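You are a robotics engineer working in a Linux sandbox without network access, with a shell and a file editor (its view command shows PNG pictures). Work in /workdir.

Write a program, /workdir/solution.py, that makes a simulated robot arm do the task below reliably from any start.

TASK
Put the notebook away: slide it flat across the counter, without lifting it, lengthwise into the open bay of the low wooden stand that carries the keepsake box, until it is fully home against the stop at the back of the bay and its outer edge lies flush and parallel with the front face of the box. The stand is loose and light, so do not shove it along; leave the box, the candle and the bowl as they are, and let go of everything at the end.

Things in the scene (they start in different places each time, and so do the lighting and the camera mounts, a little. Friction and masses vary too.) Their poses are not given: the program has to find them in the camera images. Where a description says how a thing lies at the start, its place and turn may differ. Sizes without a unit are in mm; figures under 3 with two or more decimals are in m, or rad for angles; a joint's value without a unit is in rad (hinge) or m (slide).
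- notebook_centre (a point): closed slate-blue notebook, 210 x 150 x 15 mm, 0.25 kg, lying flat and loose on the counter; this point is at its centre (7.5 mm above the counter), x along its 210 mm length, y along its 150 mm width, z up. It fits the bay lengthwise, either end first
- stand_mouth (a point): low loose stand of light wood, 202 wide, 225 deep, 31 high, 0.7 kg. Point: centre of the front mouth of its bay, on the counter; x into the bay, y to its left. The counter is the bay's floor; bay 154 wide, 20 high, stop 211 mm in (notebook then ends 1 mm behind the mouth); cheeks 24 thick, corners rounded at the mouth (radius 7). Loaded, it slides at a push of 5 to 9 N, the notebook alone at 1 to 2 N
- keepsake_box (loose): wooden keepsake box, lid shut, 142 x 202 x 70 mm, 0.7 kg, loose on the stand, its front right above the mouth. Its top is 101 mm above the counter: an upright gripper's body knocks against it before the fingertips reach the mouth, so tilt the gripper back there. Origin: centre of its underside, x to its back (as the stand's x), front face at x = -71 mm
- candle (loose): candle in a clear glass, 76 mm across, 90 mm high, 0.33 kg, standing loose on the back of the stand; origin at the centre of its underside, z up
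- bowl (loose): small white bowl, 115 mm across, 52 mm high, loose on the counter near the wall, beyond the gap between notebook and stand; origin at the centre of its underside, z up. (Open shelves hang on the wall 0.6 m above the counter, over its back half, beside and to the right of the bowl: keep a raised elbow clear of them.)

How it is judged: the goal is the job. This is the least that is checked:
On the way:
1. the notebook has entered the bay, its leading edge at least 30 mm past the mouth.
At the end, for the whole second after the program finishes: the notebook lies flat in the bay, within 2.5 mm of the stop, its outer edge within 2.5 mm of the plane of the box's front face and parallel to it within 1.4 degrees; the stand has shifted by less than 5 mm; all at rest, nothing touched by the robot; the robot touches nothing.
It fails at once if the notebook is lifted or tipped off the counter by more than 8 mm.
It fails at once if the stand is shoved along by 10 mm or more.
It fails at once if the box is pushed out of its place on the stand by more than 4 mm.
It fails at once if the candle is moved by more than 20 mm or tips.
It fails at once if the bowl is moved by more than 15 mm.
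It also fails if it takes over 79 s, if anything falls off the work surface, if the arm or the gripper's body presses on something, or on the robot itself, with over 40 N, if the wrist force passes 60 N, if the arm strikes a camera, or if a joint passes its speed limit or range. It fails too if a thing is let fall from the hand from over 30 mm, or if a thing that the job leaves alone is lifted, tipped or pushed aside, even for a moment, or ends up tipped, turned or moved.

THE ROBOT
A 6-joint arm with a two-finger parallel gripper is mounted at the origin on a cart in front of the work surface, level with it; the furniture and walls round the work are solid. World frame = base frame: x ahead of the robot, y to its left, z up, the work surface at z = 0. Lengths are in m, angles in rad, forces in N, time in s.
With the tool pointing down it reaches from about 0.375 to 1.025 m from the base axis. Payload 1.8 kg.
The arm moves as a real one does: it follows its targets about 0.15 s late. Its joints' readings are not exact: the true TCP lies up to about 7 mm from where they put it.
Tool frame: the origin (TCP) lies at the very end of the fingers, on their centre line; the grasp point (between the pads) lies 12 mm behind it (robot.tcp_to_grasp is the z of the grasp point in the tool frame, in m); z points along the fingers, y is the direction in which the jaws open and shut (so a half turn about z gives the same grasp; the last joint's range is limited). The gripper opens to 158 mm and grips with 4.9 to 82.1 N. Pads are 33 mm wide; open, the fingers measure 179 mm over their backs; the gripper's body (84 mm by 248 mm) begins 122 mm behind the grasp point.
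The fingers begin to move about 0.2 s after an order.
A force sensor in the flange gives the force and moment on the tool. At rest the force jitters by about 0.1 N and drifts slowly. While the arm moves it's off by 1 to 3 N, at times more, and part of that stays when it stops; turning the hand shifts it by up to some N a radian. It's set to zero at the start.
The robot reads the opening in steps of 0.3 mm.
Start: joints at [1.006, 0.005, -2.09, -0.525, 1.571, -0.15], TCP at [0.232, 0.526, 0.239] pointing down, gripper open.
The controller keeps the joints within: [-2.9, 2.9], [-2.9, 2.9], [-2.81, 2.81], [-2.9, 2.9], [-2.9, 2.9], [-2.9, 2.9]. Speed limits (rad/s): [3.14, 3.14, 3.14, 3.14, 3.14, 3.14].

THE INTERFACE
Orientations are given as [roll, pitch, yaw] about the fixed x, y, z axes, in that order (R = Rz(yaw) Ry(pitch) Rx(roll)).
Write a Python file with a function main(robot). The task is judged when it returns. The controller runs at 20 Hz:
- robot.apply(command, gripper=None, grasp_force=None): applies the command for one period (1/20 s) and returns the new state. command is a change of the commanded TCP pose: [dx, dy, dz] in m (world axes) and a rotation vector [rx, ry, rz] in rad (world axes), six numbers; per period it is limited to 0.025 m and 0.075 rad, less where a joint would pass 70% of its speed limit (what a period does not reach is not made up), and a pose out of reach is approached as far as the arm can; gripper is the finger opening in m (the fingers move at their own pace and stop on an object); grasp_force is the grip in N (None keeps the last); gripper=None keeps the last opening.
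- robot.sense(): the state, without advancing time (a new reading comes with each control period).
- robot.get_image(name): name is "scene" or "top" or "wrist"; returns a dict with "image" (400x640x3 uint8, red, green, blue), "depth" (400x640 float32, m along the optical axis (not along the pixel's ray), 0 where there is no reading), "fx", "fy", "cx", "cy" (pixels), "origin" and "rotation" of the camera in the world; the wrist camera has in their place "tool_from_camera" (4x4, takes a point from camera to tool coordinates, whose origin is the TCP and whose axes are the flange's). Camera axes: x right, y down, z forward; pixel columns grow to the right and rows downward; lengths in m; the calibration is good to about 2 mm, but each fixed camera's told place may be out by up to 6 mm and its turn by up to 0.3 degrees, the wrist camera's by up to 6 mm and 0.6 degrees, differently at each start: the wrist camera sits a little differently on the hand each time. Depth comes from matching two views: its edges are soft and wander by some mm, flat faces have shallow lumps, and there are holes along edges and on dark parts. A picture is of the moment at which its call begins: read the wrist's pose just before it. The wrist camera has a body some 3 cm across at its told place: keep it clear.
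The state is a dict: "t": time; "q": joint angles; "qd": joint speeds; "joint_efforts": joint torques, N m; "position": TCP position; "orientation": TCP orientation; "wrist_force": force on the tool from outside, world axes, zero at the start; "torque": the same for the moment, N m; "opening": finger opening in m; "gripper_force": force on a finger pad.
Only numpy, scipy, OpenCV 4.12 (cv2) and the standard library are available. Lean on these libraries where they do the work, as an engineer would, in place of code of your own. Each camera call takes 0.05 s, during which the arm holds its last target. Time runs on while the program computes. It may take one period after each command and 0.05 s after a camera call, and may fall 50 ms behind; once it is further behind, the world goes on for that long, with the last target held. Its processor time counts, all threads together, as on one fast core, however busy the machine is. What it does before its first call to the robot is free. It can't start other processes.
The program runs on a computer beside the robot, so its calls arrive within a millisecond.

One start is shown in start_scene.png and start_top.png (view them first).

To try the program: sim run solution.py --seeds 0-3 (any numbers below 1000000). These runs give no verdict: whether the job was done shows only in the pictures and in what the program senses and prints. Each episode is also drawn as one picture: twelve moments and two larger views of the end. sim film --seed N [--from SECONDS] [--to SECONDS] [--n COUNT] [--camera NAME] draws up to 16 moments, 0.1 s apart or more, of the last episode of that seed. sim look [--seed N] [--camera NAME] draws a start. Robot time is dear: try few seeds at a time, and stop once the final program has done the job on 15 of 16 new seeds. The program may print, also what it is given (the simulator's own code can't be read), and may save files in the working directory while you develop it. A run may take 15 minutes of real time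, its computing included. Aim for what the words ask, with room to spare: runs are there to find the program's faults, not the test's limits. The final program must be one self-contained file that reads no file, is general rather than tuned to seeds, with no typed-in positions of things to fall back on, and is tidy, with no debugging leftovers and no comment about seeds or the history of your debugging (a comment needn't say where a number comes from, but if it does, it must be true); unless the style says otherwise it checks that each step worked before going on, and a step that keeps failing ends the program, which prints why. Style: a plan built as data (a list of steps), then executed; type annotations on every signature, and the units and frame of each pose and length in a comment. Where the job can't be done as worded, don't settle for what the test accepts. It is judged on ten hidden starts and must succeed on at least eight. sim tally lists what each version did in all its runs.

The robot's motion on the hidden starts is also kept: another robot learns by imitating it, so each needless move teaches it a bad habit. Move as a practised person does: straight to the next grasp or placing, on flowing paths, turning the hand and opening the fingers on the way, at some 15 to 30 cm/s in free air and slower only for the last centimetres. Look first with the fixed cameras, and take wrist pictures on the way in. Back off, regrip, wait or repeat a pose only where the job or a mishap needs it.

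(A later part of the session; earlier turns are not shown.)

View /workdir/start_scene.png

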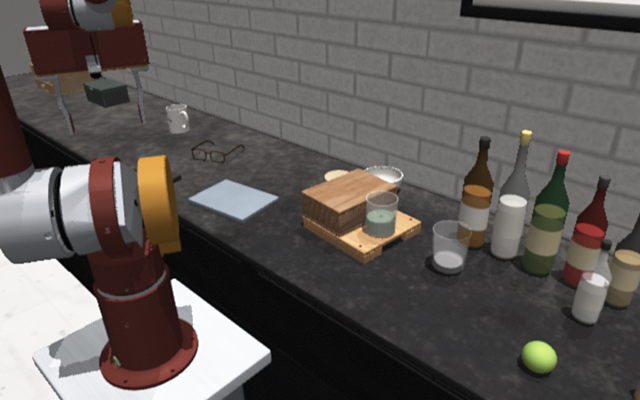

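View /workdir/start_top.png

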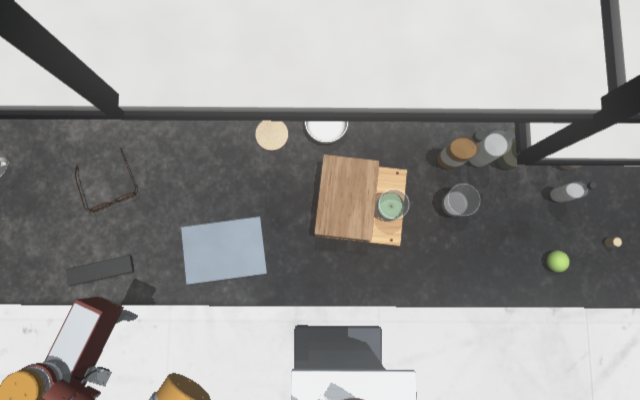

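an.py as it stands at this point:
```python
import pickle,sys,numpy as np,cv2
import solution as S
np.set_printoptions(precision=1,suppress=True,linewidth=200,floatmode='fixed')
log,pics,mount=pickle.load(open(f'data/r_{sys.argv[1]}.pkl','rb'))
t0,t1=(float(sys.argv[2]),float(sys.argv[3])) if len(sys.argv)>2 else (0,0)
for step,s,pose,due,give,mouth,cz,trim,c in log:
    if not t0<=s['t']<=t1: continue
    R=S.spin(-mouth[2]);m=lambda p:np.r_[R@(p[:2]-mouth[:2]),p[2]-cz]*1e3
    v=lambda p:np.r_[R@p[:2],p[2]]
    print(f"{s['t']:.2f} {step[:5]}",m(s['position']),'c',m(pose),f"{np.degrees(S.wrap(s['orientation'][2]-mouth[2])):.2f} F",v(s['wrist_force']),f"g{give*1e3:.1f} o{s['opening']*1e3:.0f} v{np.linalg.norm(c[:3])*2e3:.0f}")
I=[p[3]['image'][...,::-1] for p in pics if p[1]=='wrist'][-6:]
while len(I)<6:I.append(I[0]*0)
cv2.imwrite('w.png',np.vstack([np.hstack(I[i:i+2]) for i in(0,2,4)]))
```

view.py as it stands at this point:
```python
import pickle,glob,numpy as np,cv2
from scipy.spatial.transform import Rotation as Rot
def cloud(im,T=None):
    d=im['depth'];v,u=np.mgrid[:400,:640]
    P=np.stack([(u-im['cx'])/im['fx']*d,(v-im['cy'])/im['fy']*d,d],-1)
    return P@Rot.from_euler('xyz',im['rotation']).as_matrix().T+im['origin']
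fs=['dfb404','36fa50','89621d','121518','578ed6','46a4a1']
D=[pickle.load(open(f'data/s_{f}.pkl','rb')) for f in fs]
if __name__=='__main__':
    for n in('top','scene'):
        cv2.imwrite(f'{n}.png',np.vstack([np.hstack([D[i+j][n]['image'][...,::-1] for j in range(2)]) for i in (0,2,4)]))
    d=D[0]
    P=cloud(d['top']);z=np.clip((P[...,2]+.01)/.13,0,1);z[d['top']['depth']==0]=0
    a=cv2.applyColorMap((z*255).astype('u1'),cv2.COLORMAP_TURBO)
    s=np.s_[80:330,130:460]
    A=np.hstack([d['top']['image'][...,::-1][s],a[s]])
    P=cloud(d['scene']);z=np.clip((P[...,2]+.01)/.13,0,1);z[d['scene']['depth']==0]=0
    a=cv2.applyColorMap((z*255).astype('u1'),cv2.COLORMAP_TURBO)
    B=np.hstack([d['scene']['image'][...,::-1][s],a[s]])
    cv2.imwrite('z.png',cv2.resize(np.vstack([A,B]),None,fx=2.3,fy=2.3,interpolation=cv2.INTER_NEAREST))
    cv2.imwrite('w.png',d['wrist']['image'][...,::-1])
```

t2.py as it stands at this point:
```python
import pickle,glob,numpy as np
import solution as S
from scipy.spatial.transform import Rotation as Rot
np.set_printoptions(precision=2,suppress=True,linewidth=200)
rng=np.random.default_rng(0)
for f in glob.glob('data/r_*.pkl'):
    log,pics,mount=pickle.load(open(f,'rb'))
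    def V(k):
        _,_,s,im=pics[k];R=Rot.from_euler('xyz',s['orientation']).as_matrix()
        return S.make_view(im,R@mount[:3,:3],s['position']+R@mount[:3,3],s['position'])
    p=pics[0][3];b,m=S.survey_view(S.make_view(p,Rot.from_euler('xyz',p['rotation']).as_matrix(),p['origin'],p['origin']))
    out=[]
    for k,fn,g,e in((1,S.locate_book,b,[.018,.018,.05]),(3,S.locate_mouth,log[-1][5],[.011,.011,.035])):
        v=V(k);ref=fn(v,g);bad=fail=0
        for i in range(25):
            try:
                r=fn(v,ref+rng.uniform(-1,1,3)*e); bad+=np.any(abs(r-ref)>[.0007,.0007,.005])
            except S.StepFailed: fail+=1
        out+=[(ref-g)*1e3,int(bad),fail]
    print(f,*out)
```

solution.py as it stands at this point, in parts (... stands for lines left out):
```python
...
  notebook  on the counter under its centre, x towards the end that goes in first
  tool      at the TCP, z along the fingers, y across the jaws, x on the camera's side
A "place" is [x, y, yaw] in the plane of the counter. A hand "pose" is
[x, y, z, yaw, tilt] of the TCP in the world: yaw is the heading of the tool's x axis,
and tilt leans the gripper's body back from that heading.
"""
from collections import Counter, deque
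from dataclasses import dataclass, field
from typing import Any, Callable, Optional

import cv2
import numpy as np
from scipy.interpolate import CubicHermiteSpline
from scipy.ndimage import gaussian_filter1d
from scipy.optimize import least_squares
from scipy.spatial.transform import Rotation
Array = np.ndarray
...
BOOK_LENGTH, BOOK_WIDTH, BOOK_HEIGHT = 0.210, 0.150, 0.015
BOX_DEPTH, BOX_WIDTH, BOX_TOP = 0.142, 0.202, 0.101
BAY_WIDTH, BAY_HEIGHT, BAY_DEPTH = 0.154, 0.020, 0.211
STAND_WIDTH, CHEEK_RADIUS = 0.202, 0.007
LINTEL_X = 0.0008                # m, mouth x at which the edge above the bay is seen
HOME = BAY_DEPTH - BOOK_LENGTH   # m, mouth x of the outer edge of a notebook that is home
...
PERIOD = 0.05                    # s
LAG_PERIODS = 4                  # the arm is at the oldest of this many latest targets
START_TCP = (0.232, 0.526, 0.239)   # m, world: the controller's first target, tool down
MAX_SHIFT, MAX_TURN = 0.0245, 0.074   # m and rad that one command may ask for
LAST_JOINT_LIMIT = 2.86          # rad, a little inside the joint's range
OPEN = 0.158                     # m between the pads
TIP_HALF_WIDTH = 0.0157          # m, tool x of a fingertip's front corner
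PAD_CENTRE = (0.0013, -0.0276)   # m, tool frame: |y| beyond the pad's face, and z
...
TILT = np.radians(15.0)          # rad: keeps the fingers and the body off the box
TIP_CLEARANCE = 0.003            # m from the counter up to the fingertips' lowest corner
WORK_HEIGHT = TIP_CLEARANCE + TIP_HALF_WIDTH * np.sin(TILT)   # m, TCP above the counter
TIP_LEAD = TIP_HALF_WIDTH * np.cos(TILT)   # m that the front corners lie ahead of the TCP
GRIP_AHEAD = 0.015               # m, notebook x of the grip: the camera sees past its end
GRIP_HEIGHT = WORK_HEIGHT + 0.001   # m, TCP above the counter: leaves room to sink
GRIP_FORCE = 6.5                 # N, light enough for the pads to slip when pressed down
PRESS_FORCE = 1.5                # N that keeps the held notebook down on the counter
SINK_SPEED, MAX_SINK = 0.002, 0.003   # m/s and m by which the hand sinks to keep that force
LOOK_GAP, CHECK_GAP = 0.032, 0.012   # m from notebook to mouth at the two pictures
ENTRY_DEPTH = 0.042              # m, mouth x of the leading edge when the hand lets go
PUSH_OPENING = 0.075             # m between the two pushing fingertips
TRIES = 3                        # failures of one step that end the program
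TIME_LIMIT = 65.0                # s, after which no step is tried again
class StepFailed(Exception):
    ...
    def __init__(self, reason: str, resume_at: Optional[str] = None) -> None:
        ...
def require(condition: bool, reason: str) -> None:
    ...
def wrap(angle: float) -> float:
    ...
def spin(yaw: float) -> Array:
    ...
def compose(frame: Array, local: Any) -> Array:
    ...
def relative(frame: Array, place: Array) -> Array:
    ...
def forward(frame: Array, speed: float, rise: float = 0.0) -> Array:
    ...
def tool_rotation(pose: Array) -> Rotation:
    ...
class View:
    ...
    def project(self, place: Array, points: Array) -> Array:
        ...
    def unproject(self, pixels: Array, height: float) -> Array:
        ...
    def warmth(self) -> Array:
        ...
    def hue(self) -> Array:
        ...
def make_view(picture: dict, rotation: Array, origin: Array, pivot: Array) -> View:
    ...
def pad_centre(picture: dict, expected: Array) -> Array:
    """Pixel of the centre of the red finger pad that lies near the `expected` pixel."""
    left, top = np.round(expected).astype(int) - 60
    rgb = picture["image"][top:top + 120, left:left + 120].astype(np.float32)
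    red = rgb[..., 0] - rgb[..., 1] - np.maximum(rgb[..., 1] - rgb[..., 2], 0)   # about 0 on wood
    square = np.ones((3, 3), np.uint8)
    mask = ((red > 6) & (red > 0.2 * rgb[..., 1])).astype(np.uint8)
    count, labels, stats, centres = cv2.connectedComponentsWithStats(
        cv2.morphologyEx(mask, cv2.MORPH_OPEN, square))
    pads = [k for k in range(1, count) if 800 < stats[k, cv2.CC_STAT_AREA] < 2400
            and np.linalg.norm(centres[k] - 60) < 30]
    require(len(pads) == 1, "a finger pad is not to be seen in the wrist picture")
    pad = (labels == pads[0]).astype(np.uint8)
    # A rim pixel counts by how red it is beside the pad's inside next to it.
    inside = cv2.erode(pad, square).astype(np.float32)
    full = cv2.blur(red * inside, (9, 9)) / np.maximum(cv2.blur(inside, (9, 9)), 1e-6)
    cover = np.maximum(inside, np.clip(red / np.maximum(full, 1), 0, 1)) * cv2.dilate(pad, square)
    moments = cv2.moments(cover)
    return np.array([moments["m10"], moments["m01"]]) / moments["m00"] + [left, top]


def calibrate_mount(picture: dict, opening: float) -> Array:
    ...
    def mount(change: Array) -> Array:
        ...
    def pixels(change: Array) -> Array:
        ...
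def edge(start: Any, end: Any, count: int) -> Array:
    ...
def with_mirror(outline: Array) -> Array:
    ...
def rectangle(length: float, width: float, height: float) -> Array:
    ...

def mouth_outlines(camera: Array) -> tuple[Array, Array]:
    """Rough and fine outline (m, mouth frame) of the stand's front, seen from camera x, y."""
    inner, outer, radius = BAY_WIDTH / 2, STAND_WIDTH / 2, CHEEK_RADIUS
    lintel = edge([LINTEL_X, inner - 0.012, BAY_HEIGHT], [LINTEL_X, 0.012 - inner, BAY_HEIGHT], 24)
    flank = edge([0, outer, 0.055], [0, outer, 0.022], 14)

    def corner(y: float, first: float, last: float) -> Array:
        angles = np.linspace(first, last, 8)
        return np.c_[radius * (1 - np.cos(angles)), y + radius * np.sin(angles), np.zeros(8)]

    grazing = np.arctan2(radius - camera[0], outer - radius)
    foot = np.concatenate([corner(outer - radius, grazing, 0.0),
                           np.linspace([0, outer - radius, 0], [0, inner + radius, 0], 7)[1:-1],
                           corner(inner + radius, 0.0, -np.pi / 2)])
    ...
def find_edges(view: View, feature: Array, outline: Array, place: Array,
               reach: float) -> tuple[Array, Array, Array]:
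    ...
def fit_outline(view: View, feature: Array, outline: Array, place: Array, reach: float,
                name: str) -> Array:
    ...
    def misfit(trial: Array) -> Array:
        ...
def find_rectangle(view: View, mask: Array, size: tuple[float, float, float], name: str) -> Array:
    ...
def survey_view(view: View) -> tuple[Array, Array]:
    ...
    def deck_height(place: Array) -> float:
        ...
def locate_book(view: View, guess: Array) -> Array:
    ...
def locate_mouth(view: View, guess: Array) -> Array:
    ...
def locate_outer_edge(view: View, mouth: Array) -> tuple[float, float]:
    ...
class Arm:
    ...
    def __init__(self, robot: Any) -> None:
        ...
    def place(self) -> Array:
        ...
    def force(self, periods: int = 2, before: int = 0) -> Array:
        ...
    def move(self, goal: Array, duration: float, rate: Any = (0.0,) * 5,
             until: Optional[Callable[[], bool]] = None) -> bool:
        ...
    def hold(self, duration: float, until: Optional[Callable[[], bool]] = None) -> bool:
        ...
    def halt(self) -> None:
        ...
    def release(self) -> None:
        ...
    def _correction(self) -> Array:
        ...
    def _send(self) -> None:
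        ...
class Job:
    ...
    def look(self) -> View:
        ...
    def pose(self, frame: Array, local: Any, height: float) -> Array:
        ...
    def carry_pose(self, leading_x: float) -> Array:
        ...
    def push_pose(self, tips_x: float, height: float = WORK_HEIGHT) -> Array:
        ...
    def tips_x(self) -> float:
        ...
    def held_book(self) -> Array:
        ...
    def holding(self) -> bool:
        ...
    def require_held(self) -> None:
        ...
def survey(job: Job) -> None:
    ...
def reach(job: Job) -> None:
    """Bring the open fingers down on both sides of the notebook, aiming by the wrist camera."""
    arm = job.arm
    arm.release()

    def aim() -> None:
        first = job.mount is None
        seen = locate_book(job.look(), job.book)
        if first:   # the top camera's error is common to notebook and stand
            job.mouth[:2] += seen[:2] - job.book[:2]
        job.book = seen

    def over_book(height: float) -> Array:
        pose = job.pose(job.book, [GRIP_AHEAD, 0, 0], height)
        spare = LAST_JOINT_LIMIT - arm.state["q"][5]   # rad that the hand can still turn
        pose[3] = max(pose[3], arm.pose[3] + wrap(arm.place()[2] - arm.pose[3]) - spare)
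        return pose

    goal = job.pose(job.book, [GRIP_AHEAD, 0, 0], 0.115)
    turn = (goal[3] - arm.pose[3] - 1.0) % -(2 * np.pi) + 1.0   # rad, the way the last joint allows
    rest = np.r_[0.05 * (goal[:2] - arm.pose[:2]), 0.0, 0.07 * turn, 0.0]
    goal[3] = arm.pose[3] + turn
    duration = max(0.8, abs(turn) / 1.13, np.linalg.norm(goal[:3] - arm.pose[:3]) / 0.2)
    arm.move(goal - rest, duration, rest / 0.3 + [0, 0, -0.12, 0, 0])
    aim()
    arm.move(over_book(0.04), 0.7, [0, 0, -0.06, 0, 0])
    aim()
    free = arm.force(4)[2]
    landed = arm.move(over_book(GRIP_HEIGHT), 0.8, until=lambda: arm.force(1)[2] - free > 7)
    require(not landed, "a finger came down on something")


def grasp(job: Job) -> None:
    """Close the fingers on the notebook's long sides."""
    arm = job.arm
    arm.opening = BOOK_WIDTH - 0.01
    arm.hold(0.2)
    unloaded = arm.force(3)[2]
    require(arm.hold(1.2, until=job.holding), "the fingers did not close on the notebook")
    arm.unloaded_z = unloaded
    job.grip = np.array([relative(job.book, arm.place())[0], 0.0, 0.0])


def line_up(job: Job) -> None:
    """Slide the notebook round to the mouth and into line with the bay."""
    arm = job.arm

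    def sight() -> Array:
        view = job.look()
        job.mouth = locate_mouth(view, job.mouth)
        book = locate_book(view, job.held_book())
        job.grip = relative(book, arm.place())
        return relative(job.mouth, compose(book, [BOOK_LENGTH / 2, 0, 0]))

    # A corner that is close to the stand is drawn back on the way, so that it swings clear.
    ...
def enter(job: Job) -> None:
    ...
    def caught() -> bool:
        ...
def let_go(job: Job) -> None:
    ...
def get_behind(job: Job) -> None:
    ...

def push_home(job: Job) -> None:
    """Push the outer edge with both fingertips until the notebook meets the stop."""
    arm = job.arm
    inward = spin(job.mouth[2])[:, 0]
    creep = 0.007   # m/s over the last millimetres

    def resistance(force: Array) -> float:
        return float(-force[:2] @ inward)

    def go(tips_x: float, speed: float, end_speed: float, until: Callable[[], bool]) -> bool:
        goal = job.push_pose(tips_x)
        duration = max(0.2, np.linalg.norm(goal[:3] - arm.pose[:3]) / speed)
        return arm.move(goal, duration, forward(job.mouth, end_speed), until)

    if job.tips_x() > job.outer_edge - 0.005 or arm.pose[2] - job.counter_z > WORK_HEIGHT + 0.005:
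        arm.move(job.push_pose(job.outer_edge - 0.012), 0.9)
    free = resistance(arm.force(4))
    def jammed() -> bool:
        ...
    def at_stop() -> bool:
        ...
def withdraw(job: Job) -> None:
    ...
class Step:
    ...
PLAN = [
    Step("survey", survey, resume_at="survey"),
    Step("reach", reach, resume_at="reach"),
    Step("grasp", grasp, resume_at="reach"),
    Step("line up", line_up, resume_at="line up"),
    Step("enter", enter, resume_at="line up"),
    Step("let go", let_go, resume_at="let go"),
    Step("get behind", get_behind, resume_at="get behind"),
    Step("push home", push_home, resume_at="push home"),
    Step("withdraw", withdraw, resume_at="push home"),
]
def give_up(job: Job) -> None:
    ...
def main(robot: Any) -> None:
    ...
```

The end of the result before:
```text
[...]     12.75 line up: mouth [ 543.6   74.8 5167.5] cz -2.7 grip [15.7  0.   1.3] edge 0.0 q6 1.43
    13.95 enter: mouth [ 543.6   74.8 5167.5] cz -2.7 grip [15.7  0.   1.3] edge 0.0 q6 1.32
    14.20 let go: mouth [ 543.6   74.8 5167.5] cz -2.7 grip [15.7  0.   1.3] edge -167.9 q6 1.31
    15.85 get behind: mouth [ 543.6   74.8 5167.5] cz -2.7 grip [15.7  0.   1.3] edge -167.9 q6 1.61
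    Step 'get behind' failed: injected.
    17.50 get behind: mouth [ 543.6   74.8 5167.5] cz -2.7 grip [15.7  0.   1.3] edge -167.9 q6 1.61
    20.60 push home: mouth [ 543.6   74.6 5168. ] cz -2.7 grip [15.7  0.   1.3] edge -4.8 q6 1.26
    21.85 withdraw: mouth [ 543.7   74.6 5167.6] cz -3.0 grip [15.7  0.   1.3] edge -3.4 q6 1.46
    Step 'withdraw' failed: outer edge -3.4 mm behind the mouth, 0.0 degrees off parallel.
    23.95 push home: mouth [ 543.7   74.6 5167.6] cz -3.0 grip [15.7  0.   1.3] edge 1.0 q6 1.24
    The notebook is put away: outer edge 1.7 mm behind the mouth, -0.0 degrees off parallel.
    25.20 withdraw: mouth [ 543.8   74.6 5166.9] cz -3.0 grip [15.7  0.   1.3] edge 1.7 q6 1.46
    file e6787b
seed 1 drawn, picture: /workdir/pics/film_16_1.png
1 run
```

```bash
cd /workdir; python3 - <<'E'
s=open('solution.py').read()
def rep(a,b):
    global s
    assert s.count(a)==1,a
    s=s.replace(a,b)
rep('''    arm = job.arm
    arm.release()

    def aim''','''    arm = job.arm
    if arm.opening != OPEN:
        arm.release()
        arm.hold(0.35)

    def aim''')
rep('''    def sight() -> Array:
''','''    def sight() -> Array:
        """Measure mouth and grip; returns the place of the leading edge in the mouth frame."""
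''')
rep('''    def over_book(height: float) -> Array:
''','''    def over_book(height: float) -> Array:
        """Hand pose over the grip, `height` (m) above the counter."""
''')
rep('''    def resistance(force: Array) -> float:
''','''    def resistance(force: Array) -> float:
        """The part (N) of a world force that opposes the push."""
''')
rep('''until: Callable[[], bool]) -> bool:
        goal''','''until: Callable[[], bool]) -> bool:
        """Push to a mouth x (m) at a mean and an end speed (m/s). True if `until` stopped it."""
        goal''')
rep('''    def corner(y: float, first: float, last: float) -> Array:
''','''    def corner(y: float, first: float, last: float) -> Array:
        """Arc on the counter about mouth y (m), between two angles (rad) from the front."""
''')
open('solution.py','w').write(s)
E
sed -n '/^# -* motion/,$p' solution.py; sim run solution.py --seeds 100-107
```

```text
# ---------------------------------------------------------------- motion

class Arm:
    """Streams smooth paths to the robot; each starts at the speed at which the last ended."""

    def __init__(self, robot: Any) -> None:
        self.robot = robot
        self.state = robot.sense()
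        self.pose = np.r_[START_TCP, self.state["orientation"][2], 0.0]   # the wanted hand pose
        self.rate = np.zeros(5)                    # m/s and rad/s of the wanted pose
        self.clock = self.state["t"]               # s, when the wanted pose was due
        self.opening = OPEN                        # m
        self.forces = deque([self.state["wrist_force"]], maxlen=20)   # N, world
        self.unloaded_z: Optional[float] = None    # N, set while pressing the notebook down
        self.sink = 0.0                            # m below the wanted pose, for that pressure
        self.across: Optional[Array] = None        # world x, y direction in which to steer
        self._steer = 0.0                          # m, summed tracking error in that direction
        self._underway = deque([self.pose[:2]], maxlen=LAG_PERIODS)   # m, world: recent targets
        self._sent = (self.pose[:3].copy(), tool_rotation(self.pose))   # the controller's target

    def place(self) -> Array:
        """Measured world place of the TCP."""
        return np.r_[self.state["position"][:2], self.state["orientation"][2]]

    def force(self, periods: int = 2, before: int = 0) -> Array:
        """Mean wrist force (N, world) over `periods`, ending `before` periods ago."""
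        recent = list(self.forces)[-periods - before:]
        return np.mean(recent[:periods], axis=0)

    def move(self, goal: Array, duration: float, rate: Any = (0.0,) * 5,
             until: Optional[Callable[[], bool]] = None) -> bool:
        """Go to a hand pose in `duration` (s), arriving at `rate`. True if `until` stopped it."""
        duration = max(1, round(duration / PERIOD)) * PERIOD
        path = CubicHermiteSpline([0.0, duration], [self.pose, goal], [self.rate, rate])
        self.state = self.robot.sense()
        start = max(self.clock, self.state["t"] - 2 * PERIOD) if self.rate.any() else self.state["t"]
        elapsed = 0.0
        while elapsed < duration - 1e-6:
            elapsed = min(self.state["t"] + PERIOD - start, duration)
            self.pose, self.rate = path(elapsed), path(elapsed, 1)
            self._send()
            if until is not None and until():
                self.halt()
                return True
        self.rate = np.array(rate, float)
        return False

    def hold(self, duration: float, until: Optional[Callable[[], bool]] = None) -> bool:
        """Stay put for `duration` (s). True if `until` ended the wait."""
        self.rate = np.zeros(5)
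        for _ in range(round(duration / PERIOD)):
            self._send()
            if until is not None and until():
                return True
        return False

    def halt(self) -> None:
        """Make the position the TCP has reached the wanted one."""
        self.pose[:3] = self.state["position"] + [0.0, 0.0, self.sink]
        self.rate = np.zeros(5)

    def release(self) -> None:
        """Open the fingers, and stop pressing down and steering."""
        self.pose[2] -= self.sink
        self.opening, self.unloaded_z, self.sink = OPEN, None, 0.0
        self.across, self._steer = None, 0.0

    def _correction(self) -> Array:
        """Offset (m, world) that keeps the notebook down and the hand on its line despite friction."""
        if self.unloaded_z is not None and self.force()[2] - self.unloaded_z < PRESS_FORCE:
            self.sink = min(self.sink + SINK_SPEED * PERIOD, MAX_SINK)
        sideways = np.zeros(2)
        if self.across is not None:
            error = (self._underway[0] - self.state["position"][:2]) @ self.across
            self._steer = float(np.clip(self._steer + 0.16 * error, -0.005, 0.005))
            sideways = (self._steer + 0.4 * error) * self.across
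        return np.r_[sideways, -self.sink]

    def _send(self) -> None:
        position, rotation = self._sent
        shift = self.pose[:3] + self._correction() - position
        turn = (tool_rotation(self.pose) * rotation.inv()).as_rotvec()
        shift /= max(1.0, np.linalg.norm(shift) / MAX_SHIFT)
        turn /= max(1.0, np.linalg.norm(turn) / MAX_TURN)
        self.state = self.robot.apply(np.r_[shift, turn], self.opening, GRIP_FORCE)
        self._sent = (position + shift, Rotation.from_rotvec(turn) * rotation)
        self._underway.append(self.pose[:2].copy())
        self.clock = self.state["t"]
        self.forces.append(self.state["wrist_force"])


# ---------------------------------------------------------------- the job

@dataclass
class Job:
    """The arm, and what is known of the scene."""
    arm: Arm
    book: Array = field(default_factory=lambda: np.zeros(3))    # world place of the notebook
    mouth: Array = field(default_factory=lambda: np.zeros(3))   # world place of the mouth
    grip: Array = field(default_factory=lambda: np.zeros(3))    # place of the TCP, notebook frame
    outer_edge: float = 0.0         # m, mouth x of the notebook's outer edge once it is let go
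    counter_z: float = 0.0          # m, world z of the counter near the hand
    mount: Optional[Array] = None   # 4x4, m, wrist camera to tool

    def look(self) -> View:
        """Take a wrist picture; the first one also calibrates the camera."""
        state = self.arm.state = self.arm.robot.sense()
        picture = self.arm.robot.get_image("wrist")
        if self.mount is None:
            self.mount = calibrate_mount(picture, state["opening"])
        tool = Rotation.from_euler("xyz", state["orientation"]).as_matrix()
        view = make_view(picture, tool @ self.mount[:3, :3],
                         state["position"] + tool @ self.mount[:3, 3], state["position"])
        self.counter_z = view.counter_z
        return view

    def pose(self, frame: Array, local: Any, height: float) -> Array:
        """Hand pose at a place in `frame`, `height` (m) above the counter."""
        x, y, yaw = compose(frame, local)
        near = self.arm.pose[3]
        return np.array([x, y, self.counter_z + height, near + wrap(yaw - near), TILT])

    def carry_pose(self, leading_x: float) -> Array:
        """Hand pose that has the held notebook in line with the bay, its leading edge at this mouth x (m)."""
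        book = compose(self.mouth, [leading_x - BOOK_LENGTH / 2, 0, 0])
        return self.pose(book, self.grip, self.arm.pose[2] - self.counter_z)

    def push_pose(self, tips_x: float, height: float = WORK_HEIGHT) -> Array:
        """Hand pose that has the fingertips' front corners at this mouth x (m)."""
        return self.pose(self.mouth, [tips_x - TIP_LEAD, 0, 0], height)

    def tips_x(self) -> float:
        """Measured mouth x (m) of the fingertips' front corners."""
        return relative(self.mouth, self.arm.place())[0] + TIP_LEAD

    def held_book(self) -> Array:
        """World place of the notebook while it is held."""
        return compose(self.arm.place(), relative(self.grip, np.zeros(3)))

    def holding(self) -> bool:
        state = self.arm.state
        return abs(state["opening"] - BOOK_WIDTH) < 0.003 and state["gripper_force"] > GRIP_FORCE / 3

    def require_held(self) -> None:
        if not self.holding():
            self.book = self.held_book()
            raise StepFailed("the notebook slipped from the fingers", resume_at="reach")


def survey(job: Job) -> None:
    """Find the notebook and the stand with the top camera."""
    picture = job.arm.robot.get_image("top")
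    rotation = Rotation.from_euler("xyz", picture["rotation"]).as_matrix()
    job.book, job.mouth = survey_view(make_view(picture, rotation, picture["origin"], picture["origin"]))


def reach(job: Job) -> None:
    """Bring the open fingers down on both sides of the notebook, aiming by the wrist camera."""
    arm = job.arm
    if arm.opening != OPEN:
        arm.release()
        arm.hold(0.35)

    def aim() -> None:
        first = job.mount is None
        seen = locate_book(job.look(), job.book)
        if first:   # the top camera's error is common to notebook and stand
            job.mouth[:2] += seen[:2] - job.book[:2]
        job.book = seen

    def over_book(height: float) -> Array:
        """Hand pose over the grip, `height` (m) above the counter."""
        pose = job.pose(job.book, [GRIP_AHEAD, 0, 0], height)
        spare = LAST_JOINT_LIMIT - arm.state["q"][5]   # rad that the hand can still turn
        pose[3] = max(pose[3], arm.pose[3] + wrap(arm.place()[2] - arm.pose[3]) - spare)
        return pose

    goal = job.pose(job.book, [GRIP_AHEAD, 0, 0], 0.115)
    turn = (goal[3] - arm.pose[3] - 1.0) % -(2 * np.pi) + 1.0   # rad, the way the last joint allows
    rest = np.r_[0.05 * (goal[:2] - arm.pose[:2]), 0.0, 0.07 * turn, 0.0]
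    goal[3] = arm.pose[3] + turn
    duration = max(0.8, abs(turn) / 1.13, np.linalg.norm(goal[:3] - arm.pose[:3]) / 0.2)
    arm.move(goal - rest, duration, rest / 0.3 + [0, 0, -0.12, 0, 0])
    aim()
    arm.move(over_book(0.04), 0.7, [0, 0, -0.06, 0, 0])
    aim()
    free = arm.force(4)[2]
    landed = arm.move(over_book(GRIP_HEIGHT), 0.8, until=lambda: arm.force(1)[2] - free > 7)
    require(not landed, "a finger came down on something")


def grasp(job: Job) -> None:
    """Close the fingers on the notebook's long sides."""
    arm = job.arm
    arm.opening = BOOK_WIDTH - 0.01
    arm.hold(0.2)
    unloaded = arm.force(3)[2]
    require(arm.hold(1.2, until=job.holding), "the fingers did not close on the notebook")
    arm.unloaded_z = unloaded
    job.grip = np.array([relative(job.book, arm.place())[0], 0.0, 0.0])


def line_up(job: Job) -> None:
    """Slide the notebook round to the mouth and into line with the bay."""
    arm = job.arm

    def sight() -> Array:
        """Measure mouth and grip; returns the place of the leading edge in the mouth frame."""
        view = job.look()
        job.mouth = locate_mouth(view, job.mouth)
        book = locate_book(view, job.held_book())
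        job.grip = relative(book, arm.place())
        return relative(job.mouth, compose(book, [BOOK_LENGTH / 2, 0, 0]))

    # A corner that is close to the stand is drawn back on the way, so that it swings clear.
    x, _, yaw = relative(job.mouth, job.held_book())
    gap = -x - (BOOK_LENGTH * np.cos(yaw) + BOOK_WIDTH * abs(np.sin(yaw))) / 2
    if gap < 0.02:
        arm.move(arm.pose + forward(job.mouth, gap - 0.025), 0.5 + (0.025 - gap) / 0.15)
    goal = job.carry_pose(-LOOK_GAP)
    change = goal - arm.pose
    duration = 0.3 + max(0.5, np.linalg.norm(change[:2]) / 0.15, abs(change[3]) / 0.6)
    arm.move(goal, duration, forward(job.mouth, 0.035))
    sight()
    arm.across = spin(job.mouth[2])[:, 1]
    arm.move(job.carry_pose(-CHECK_GAP), 0.7, forward(job.mouth, 0.025))
    _, aside, skew = sight()
    job.require_held()
    require(abs(aside) < 0.004 and abs(skew) < 0.025, "the notebook is not in line with the bay")


def enter(job: Job) -> None:
    """Slide the leading end into the bay."""
    arm = job.arm
    sliding = arm.force(8)

    def caught() -> bool:
        return np.linalg.norm((arm.force() - sliding)[:2]) > 6.0

    stopped = (arm.move(job.carry_pose(0.004), 0.5, forward(job.mouth, 0.05), caught)
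               or arm.move(job.carry_pose(ENTRY_DEPTH), 0.7, until=caught))
    depth = relative(job.mouth, job.held_book())[0] + BOOK_LENGTH / 2
    require(not stopped or depth > 0.03, "the notebook caught on the mouth")
    job.require_held()


def let_go(job: Job) -> None:
    """Open the fingers."""
    arm = job.arm
    arm.release()
    require(arm.hold(1.0, until=lambda: arm.state["opening"] > BOOK_WIDTH + 0.004),
            "the fingers did not open")
    job.outer_edge = relative(job.mouth, job.held_book())[0] - BOOK_LENGTH / 2


def get_behind(job: Job) -> None:
    """Hop back over the notebook while the fingers draw together."""
    arm = job.arm
    arm.move(job.push_pose(job.tips_x() - 0.035, 0.034), 0.45, forward(job.mouth, -0.2, 0.04))
    arm.opening = PUSH_OPENING
    arm.move(job.push_pose(job.outer_edge - 0.018, 0.028), 0.65, forward(job.mouth, -0.03, -0.06))
    free = arm.force(4)[2]
    landed = arm.move(job.push_pose(job.outer_edge - 0.012, GRIP_HEIGHT), 0.55,
                      forward(job.mouth, 0.04), until=lambda: arm.force(1)[2] - free > 8)
    require(not landed, "a finger came down on something")
    require(abs(arm.state["opening"] - PUSH_OPENING) < 0.005, "the fingers did not draw together")


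def push_home(job: Job) -> None:
    """Push the outer edge with both fingertips until the notebook meets the stop."""
    arm = job.arm
    inward = spin(job.mouth[2])[:, 0]
    creep = 0.007   # m/s over the last millimetres

    def resistance(force: Array) -> float:
        """The part (N) of a world force that opposes the push."""
        return float(-force[:2] @ inward)

    def go(tips_x: float, speed: float, end_speed: float, until: Callable[[], bool]) -> bool:
        """Push to a mouth x (m) at a mean and an end speed (m/s). True if `until` stopped it."""
        goal = job.push_pose(tips_x)
        duration = max(0.2, np.linalg.norm(goal[:3] - arm.pose[:3]) / speed)
        return arm.move(goal, duration, forward(job.mouth, end_speed), until)

    if job.tips_x() > job.outer_edge - 0.005 or arm.pose[2] - job.counter_z > WORK_HEIGHT + 0.005:
        arm.move(job.push_pose(job.outer_edge - 0.012), 0.9)
    free = resistance(arm.force(4))

    def jammed() -> bool:
        return resistance(arm.force()) - free > 6.5

    def at_stop() -> bool:
        return resistance(arm.force(1)) - resistance(arm.force(8, before=3)) > 2.0 or jammed()

    stopped = False
    if job.outer_edge < -0.1:
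        stopped = go(job.outer_edge + 0.004, 0.045, 0.05, jammed) or go(-0.09, 0.1, 0.13, jammed)
        if not stopped:
            job.mouth = locate_mouth(job.look(), job.mouth)
    stopped = (stopped or go(HOME - 0.004, 0.085, creep, jammed)
               or go(HOME + 0.0035, creep, creep, lambda: job.tips_x() > HOME - 0.002 and at_stop()))
    arm.halt()
    job.outer_edge = max(job.outer_edge, job.tips_x())
    require(job.outer_edge > HOME - 0.004, "the notebook stuck before it was home")


def withdraw(job: Job) -> None:
    """Take the hand away, and see that the notebook lies flush."""
    arm = job.arm
    arm.move(job.push_pose(-0.02, WORK_HEIGHT + 0.004), 0.3, forward(job.mouth, -0.13, 0.05))
    arm.move(job.push_pose(-0.11, 0.05), 0.8)
    arm.hold(0.15)
    view = job.look()
    job.mouth = locate_mouth(view, job.mouth)
    job.outer_edge, skew = locate_outer_edge(view, job.mouth)
    report = (f"outer edge {job.outer_edge * 1000:.1f} mm behind the mouth, "
              f"{np.degrees(skew):.1f} degrees off parallel")
    require(job.outer_edge > HOME - 0.0015 and abs(skew) < np.radians(1.2), report)
    print(f"The notebook is put away: {report}.")


@dataclass(frozen=True)
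class Step:
    name: str
    action: Callable[[Job], None]   # raises StepFailed unless it had its effect
    resume_at: str                  # the step to go on with after a failure


PLAN = [
    Step("survey", survey, resume_at="survey"),
    Step("reach", reach, resume_at="reach"),
    Step("grasp", grasp, resume_at="reach"),
    Step("line up", line_up, resume_at="line up"),
    Step("enter", enter, resume_at="line up"),
    Step("let go", let_go, resume_at="let go"),
    Step("get behind", get_behind, resume_at="get behind"),
    Step("push home", push_home, resume_at="push home"),
    Step("withdraw", withdraw, resume_at="push home"),
]


def give_up(job: Job) -> None:
    """Let go, and take the hand up and back from wherever it is."""
    arm = job.arm
    if job.holding():
        arm.release()
    arm.hold(0.4)
    if arm.pose[2] < 0.05:
        arm.move(arm.pose + forward(arm.place(), -0.02, 0.06), 0.8)
        arm.hold(0.2)


def main(robot: Any) -> None:
    job = Job(Arm(robot))
    names = [step.name for step in PLAN]
    failures: Counter = Counter()
    index = 0
    while index < len(PLAN):
        step = PLAN[index]
        try:
            step.action(job)
            index += 1
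        except StepFailed as reason:
            failures[step.name] += 1
            print(f"Step '{step.name}' failed: {reason}.")
            if failures[step.name] >= TRIES or job.arm.state["t"] > TIME_LIMIT:
                print("Giving up.")
                give_up(job)
                return
            index = names.index(reason.resume_at or step.resume_at)
seed 100: ran (14.8 s)
  peaks (forces smoothed over 0.04 s; joint_speed as a share of its limit): {'wrist_N': 9.28, 'joint_speed': 0.38}
  printed:
    The notebook is put away: outer edge 1.5 mm behind the mouth, 0.1 degrees off parallel.
seed 101: ran (15.0 s)
  peaks (forces smoothed over 0.04 s; joint_speed as a share of its limit): {'wrist_N': 11.98, 'joint_speed': 0.38}
  printed:
    The notebook is put away: outer edge 1.1 mm behind the mouth, -0.1 degrees off parallel.
seed 102: ran (14.45 s)
  peaks (forces smoothed over 0.04 s; joint_speed as a share of its limit): {'wrist_N': 12.71, 'joint_speed': 0.37}
  printed:
    The notebook is put away: outer edge 1.1 mm behind the mouth, 0.2 degrees off parallel.
seed 103: ran (6.15 s)
  peaks (forces smoothed over 0.04 s; joint_speed as a share of its limit): {'wrist_N': 2.16, 'joint_speed': 0.4}
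  printed:
    Step 'reach' failed: a finger pad is not to be seen in the wrist picture.
    Step 'reach' failed: a finger pad is not to be seen in the wrist picture.
    Step 'reach' failed: a finger pad is not to be seen in the wrist picture.
    Giving up.
seed 104: ran (14.65 s)
  peaks (forces smoothed over 0.04 s; joint_speed as a share of its limit): {'wrist_N': 14.63, 'joint_speed': 0.36}
  printed:
    The notebook is put away: outer edge 1.1 mm behind the mouth, 0.1 degrees off parallel.
seed 105: ran (14.3 s)
  peaks (forces smoothed over 0.04 s; joint_speed as a share of its limit): {'wrist_N': 12.37, 'joint_speed': 0.36}
  printed:
    The notebook is put away: outer edge 1.3 mm behind the mouth, -0.1 degrees off parallel.
seed 106: ran (15.8 s)
  peaks (forces smoothed over 0.04 s; joint_speed as a share of its limit): {'wrist_N': 11.45, 'joint_speed': 0.35}
  printed:
    The notebook is put away: outer edge 1.4 mm behind the mouth, 0.0 degrees off parallel.
seed 107: ran (14.9 s)
  peaks (forces smoothed over 0.04 s; joint_speed as a share of its limit): {'wrist_N': 12.92, 'joint_speed': 0.39}
  printed:
    The notebook is put away: outer edge 1.2 mm behind the mouth, 0.3 degrees off parallel.
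seed 100 drawn, picture: /workdir/pics/film_24_100.png
seed 101 drawn, picture: /workdir/pics/film_24_101.png
seed 102 drawn, picture: /workdir/pics/film_24_102.png
seed 103 drawn, picture: /workdir/pics/film_24_103.png
seed 104 drawn, picture: /workdir/pics/film_24_104.png
seed 105 drawn, picture: /workdir/pics/film_24_105.png
seed 106 drawn, picture: /workdir/pics/film_24_106.png
seed 107 drawn, picture: /workdir/pics/film_24_107.png
8 run
```

```bash
cd /workdir; cat solution.py wrap.txt > dev.py; sim run dev.py --seeds 103 > out.txt; h=$(grep file out.txt | awk '{print $2}'); echo $h; python3 an.py $h; python3 -c "
import pickle,numpy as np,cv2
log,pics,m=pickle.load(open('data/r_$h.pkl','rb'))
im=pics[1][3]['image'];print(im[245,170:240:4],im[245,440:500:4])
cv2.imwrite('w.png',cv2.resize(im[...,::-1],None,fx=2,fy=2))"
```

View /workdir/w.png

```text
768a8d
[[ 62  69  70]
 [ 59  66  69]
 [ 62  66  69]
 [ 58  64  68]
 [ 58  66  69]
 [ 58  66  68]
 [ 60  67  68]
 [ 80  48  43]
 [ 47  31  27]
 [ 55  36  33]
 [ 45  29  30]
 [ 60  37  34]
 [ 43  31  31]
 [ 59  35  35]
 [ 39  43  42]
 [ 80  96 105]
 [ 94 113 122]
 [ 95 113 122]] [[237 241 238]
 [236 240 237]
 [237 241 239]
 [230 236 232]
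 [ 64  52  49]
 [ 55  47  45]
 [ 64  52  49]
 [ 57  49  48]
 [ 63  51  49]
 [ 64  52  50]
 [ 60  52  50]
 [ 62  51  47]
 [ 69  66  66]
 [ 70  76  76]
 [ 67  74  75]]
```

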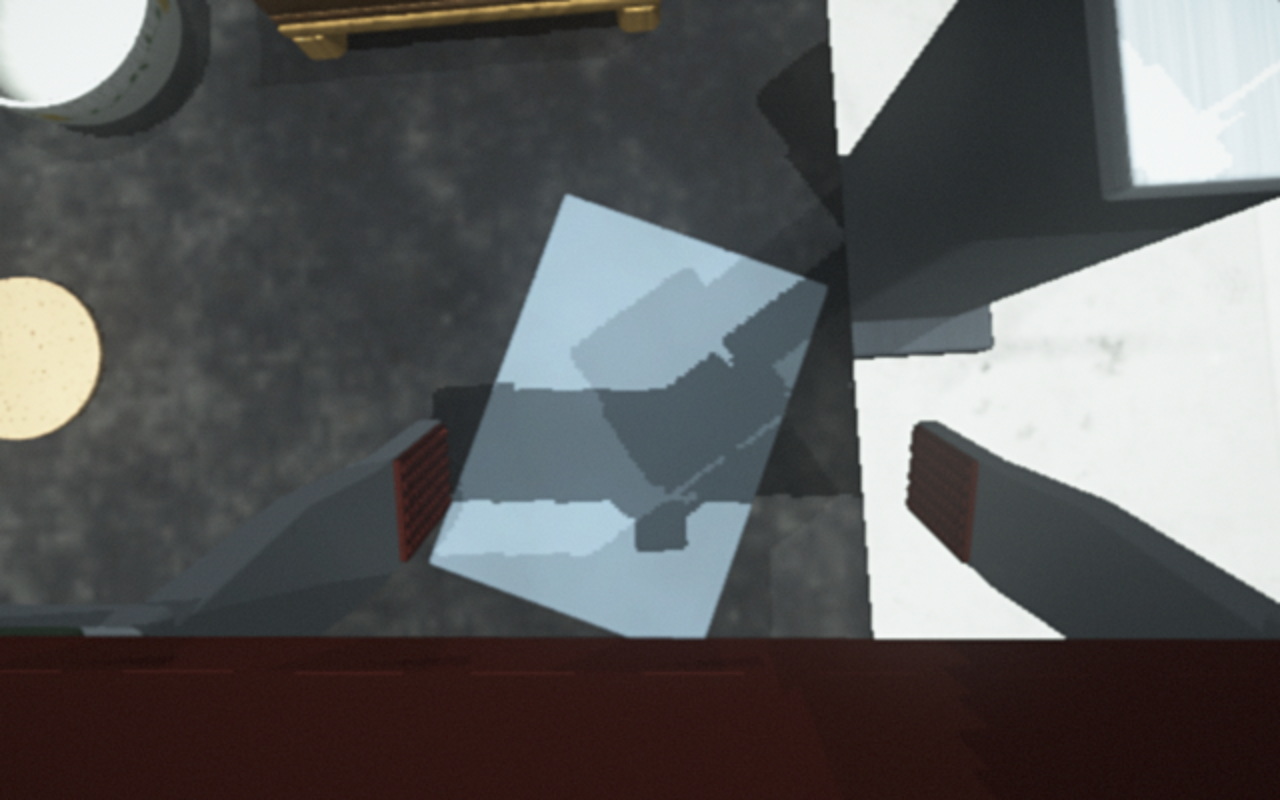

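```bash
cd /workdir; cp solution.py old.py; python3 - <<'E'
s=open('solution.py').read()
def rep(a,b):
    global s
    assert s.count(a)==1,a
    s=s.replace(a,b)
i=s.index("    square = np.ones((3, 3), np.uint8)\n");j=s.index("    # A rim pixel")
s=s[:i]+'''    share = cv2.blur(red, (3, 3)) / (cv2.blur(rgb[..., 1], (3, 3)) + 20)
    square = np.ones((3, 3), np.uint8)

    def blob(threshold: float) -> Optional[Array]:
        mask = cv2.morphologyEx((share > threshold).astype(np.uint8), cv2.MORPH_OPEN, square)
        count, labels, stats, centres = cv2.connectedComponentsWithStats(mask)
        for k in range(1, count):
            if 900 < stats[k, cv2.CC_STAT_AREA] < 2400 and np.linalg.norm(centres[k] - 60) < 30:
                return (labels == k).astype(np.uint8)
        return None

    # Glare can wash the red out, so take the threshold at which the blob changes least.
    blobs = [blob(threshold) for threshold in np.linspace(0.0, 0.24, 13)]
    steady = [(int(loose.sum()) / int(tight.sum()), k)
              for k, (loose, tight) in enumerate(zip(blobs, blobs[1:]))
              if loose is not None and tight is not None]
    require(bool(steady) and min(steady)[0] < 1.12, "a finger pad is not to be seen")
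    pad = blobs[min(steady)[1] + 1]
'''+s[j:]
rep('''    def look(self) -> View:
        """Take a wrist picture; the first one also calibrates the camera."""''','''    def look(self) -> View:
        """Take a wrist picture; the first that shows the pads well calibrates the camera."""''')
rep('''            self.mount = calibrate_mount(picture, state["opening"])
        tool = Rotation.from_euler("xyz", state["orientation"]).as_matrix()
        view = make_view(picture, tool @ self.mount[:3, :3],
                         state["position"] + tool @ self.mount[:3, 3], state["position"])
''','''            with suppress(StepFailed):
                self.mount = calibrate_mount(picture, state["opening"])
        mount = picture["tool_from_camera"] if self.mount is None else self.mount
        tool = Rotation.from_euler("xyz", state["orientation"]).as_matrix()
        view = make_view(picture, tool @ mount[:3, :3],
                         state["position"] + tool @ mount[:3, 3], state["position"])
''')
rep("from dataclasses","from contextlib import suppress\nfrom dataclasses")
rep('''        first = job.mount is None
''','')
rep("        if first:   #","        if not job.touched:   #")
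rep('''    mount: Optional[Array] = None ''','''    touched: bool = False           # whether the notebook has been gripped yet
    mount: Optional[Array] = None ''')
rep("    arm.unloaded_z = unloaded\n","    arm.unloaded_z, job.touched = unloaded, True\n")
rep('''    aim()
    free =''','''    aim()
    require(job.mount is not None, "the wrist camera could not be calibrated on the finger pads")
    free =''')
rep('''    def blob(threshold: float) -> Optional[Array]:
''','''    def blob(threshold: float) -> Optional[Array]:
        """Mask of the pad-sized patch that is redder than `threshold`, if there is one."""
''')
open('solution.py','w').write(s)
E
cat > t3.py <<'E'
import pickle,glob,numpy as np,time
import solution as S,old as O
from view import D
np.set_printoptions(precision=1,suppress=True,linewidth=200,floatmode='fixed')
def c(M,im):
    try: return (M.calibrate_mount(im,.15776)-im['tool_from_camera'])[:3,3]*1e3
    except M.StepFailed as e: return 'FAIL'
for d in D: print('start',c(S,d['wrist']),c(O,d['wrist']))
for f in glob.glob('data/r_*.pkl'):
    log,pics,mount=pickle.load(open(f,'rb'))
    t=time.time();r=[c(S,p[3]) for p in pics[1:3]];t=time.time()-t
    im=dict(pics[1][3]);im['image']=np.clip(im['image']*np.array([.6,.58,.6])+35+np.random.randn(400,640,3)*1.5,0,255).astype('u1')
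    print(f,*r,'washed',c(S,im),'old',*[c(O,p[3]) for p in pics[1:3]],round(t/2,3))
E
python3 t3.py
```

```text
start [ 3.8 -1.0  1.8] [ 3.8 -1.0  1.8]
start [2.9 4.3 1.3] [2.9 4.2 1.3]
start [ 4.4 -1.9 -0.4] [ 4.4 -1.8 -0.3]
start [0.4 0.2 2.8] [0.4 0.2 2.8]
start [-1.0  0.3 -3.9] [-0.6  0.7 -3.8]
start [-4.0 -2.0 -1.4] [-4.0 -1.9 -1.5]
data/r_3368ac.pkl [0.9 0.0 2.1] [ 0.8 -0.0  2.2] washed [ 0.9 -0.0  2.2] old [0.9 0.0 2.1] [ 0.9 -0.0  2.2] 0.005
data/r_768a8d.pkl [ 2.8 -3.4  0.3] [ 3.1 -3.3 -0.1] washed [ 2.9 -3.5  0.3] old FAIL FAIL 0.006
data/r_b55b5f.pkl [ 5.1 -3.2 -2.0] [ 5.2 -3.1 -2.2] washed [ 5.1 -3.2 -2.1] old [ 5.1 -3.2 -2.0] [ 5.2 -3.1 -2.2] 0.007
data/r_e6787b.pkl [2.9 4.1 1.0] [3.0 4.0 0.8] washed [2.9 4.1 1.1] old [2.9 4.1 1.0] [3.0 4.1 0.8] 0.007
data/r_9fffda.pkl [0.6 0.0 2.4] [0.6 0.0 2.4] washed [ 0.5 -0.0  2.5] old [0.6 0.0 2.4] [0.6 0.0 2.4] 0.005
data/r_33d86e.pkl [ 3.1 -1.2  0.8] [ 3.1 -1.2  0.8] washed [ 3.1 -1.2  0.8] old [ 3.1 -1.1  0.8] [ 3.1 -1.2  0.8] 0.005
data/r_0184aa.pkl [-2.9 -0.2  4.4] [-2.8 -0.3  4.2] washed [-2.9 -0.2  4.4] old [-2.9 -0.2  4.4] [-2.7 -0.3  4.2] 0.005
data/r_3f452d.pkl [ 4.1 -0.9  1.2] [ 4.1 -1.0  1.1] washed [ 4.1 -0.9  1.3] old [ 4.1 -1.0  1.2] [ 4.1 -1.0  1.1] 0.004
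```

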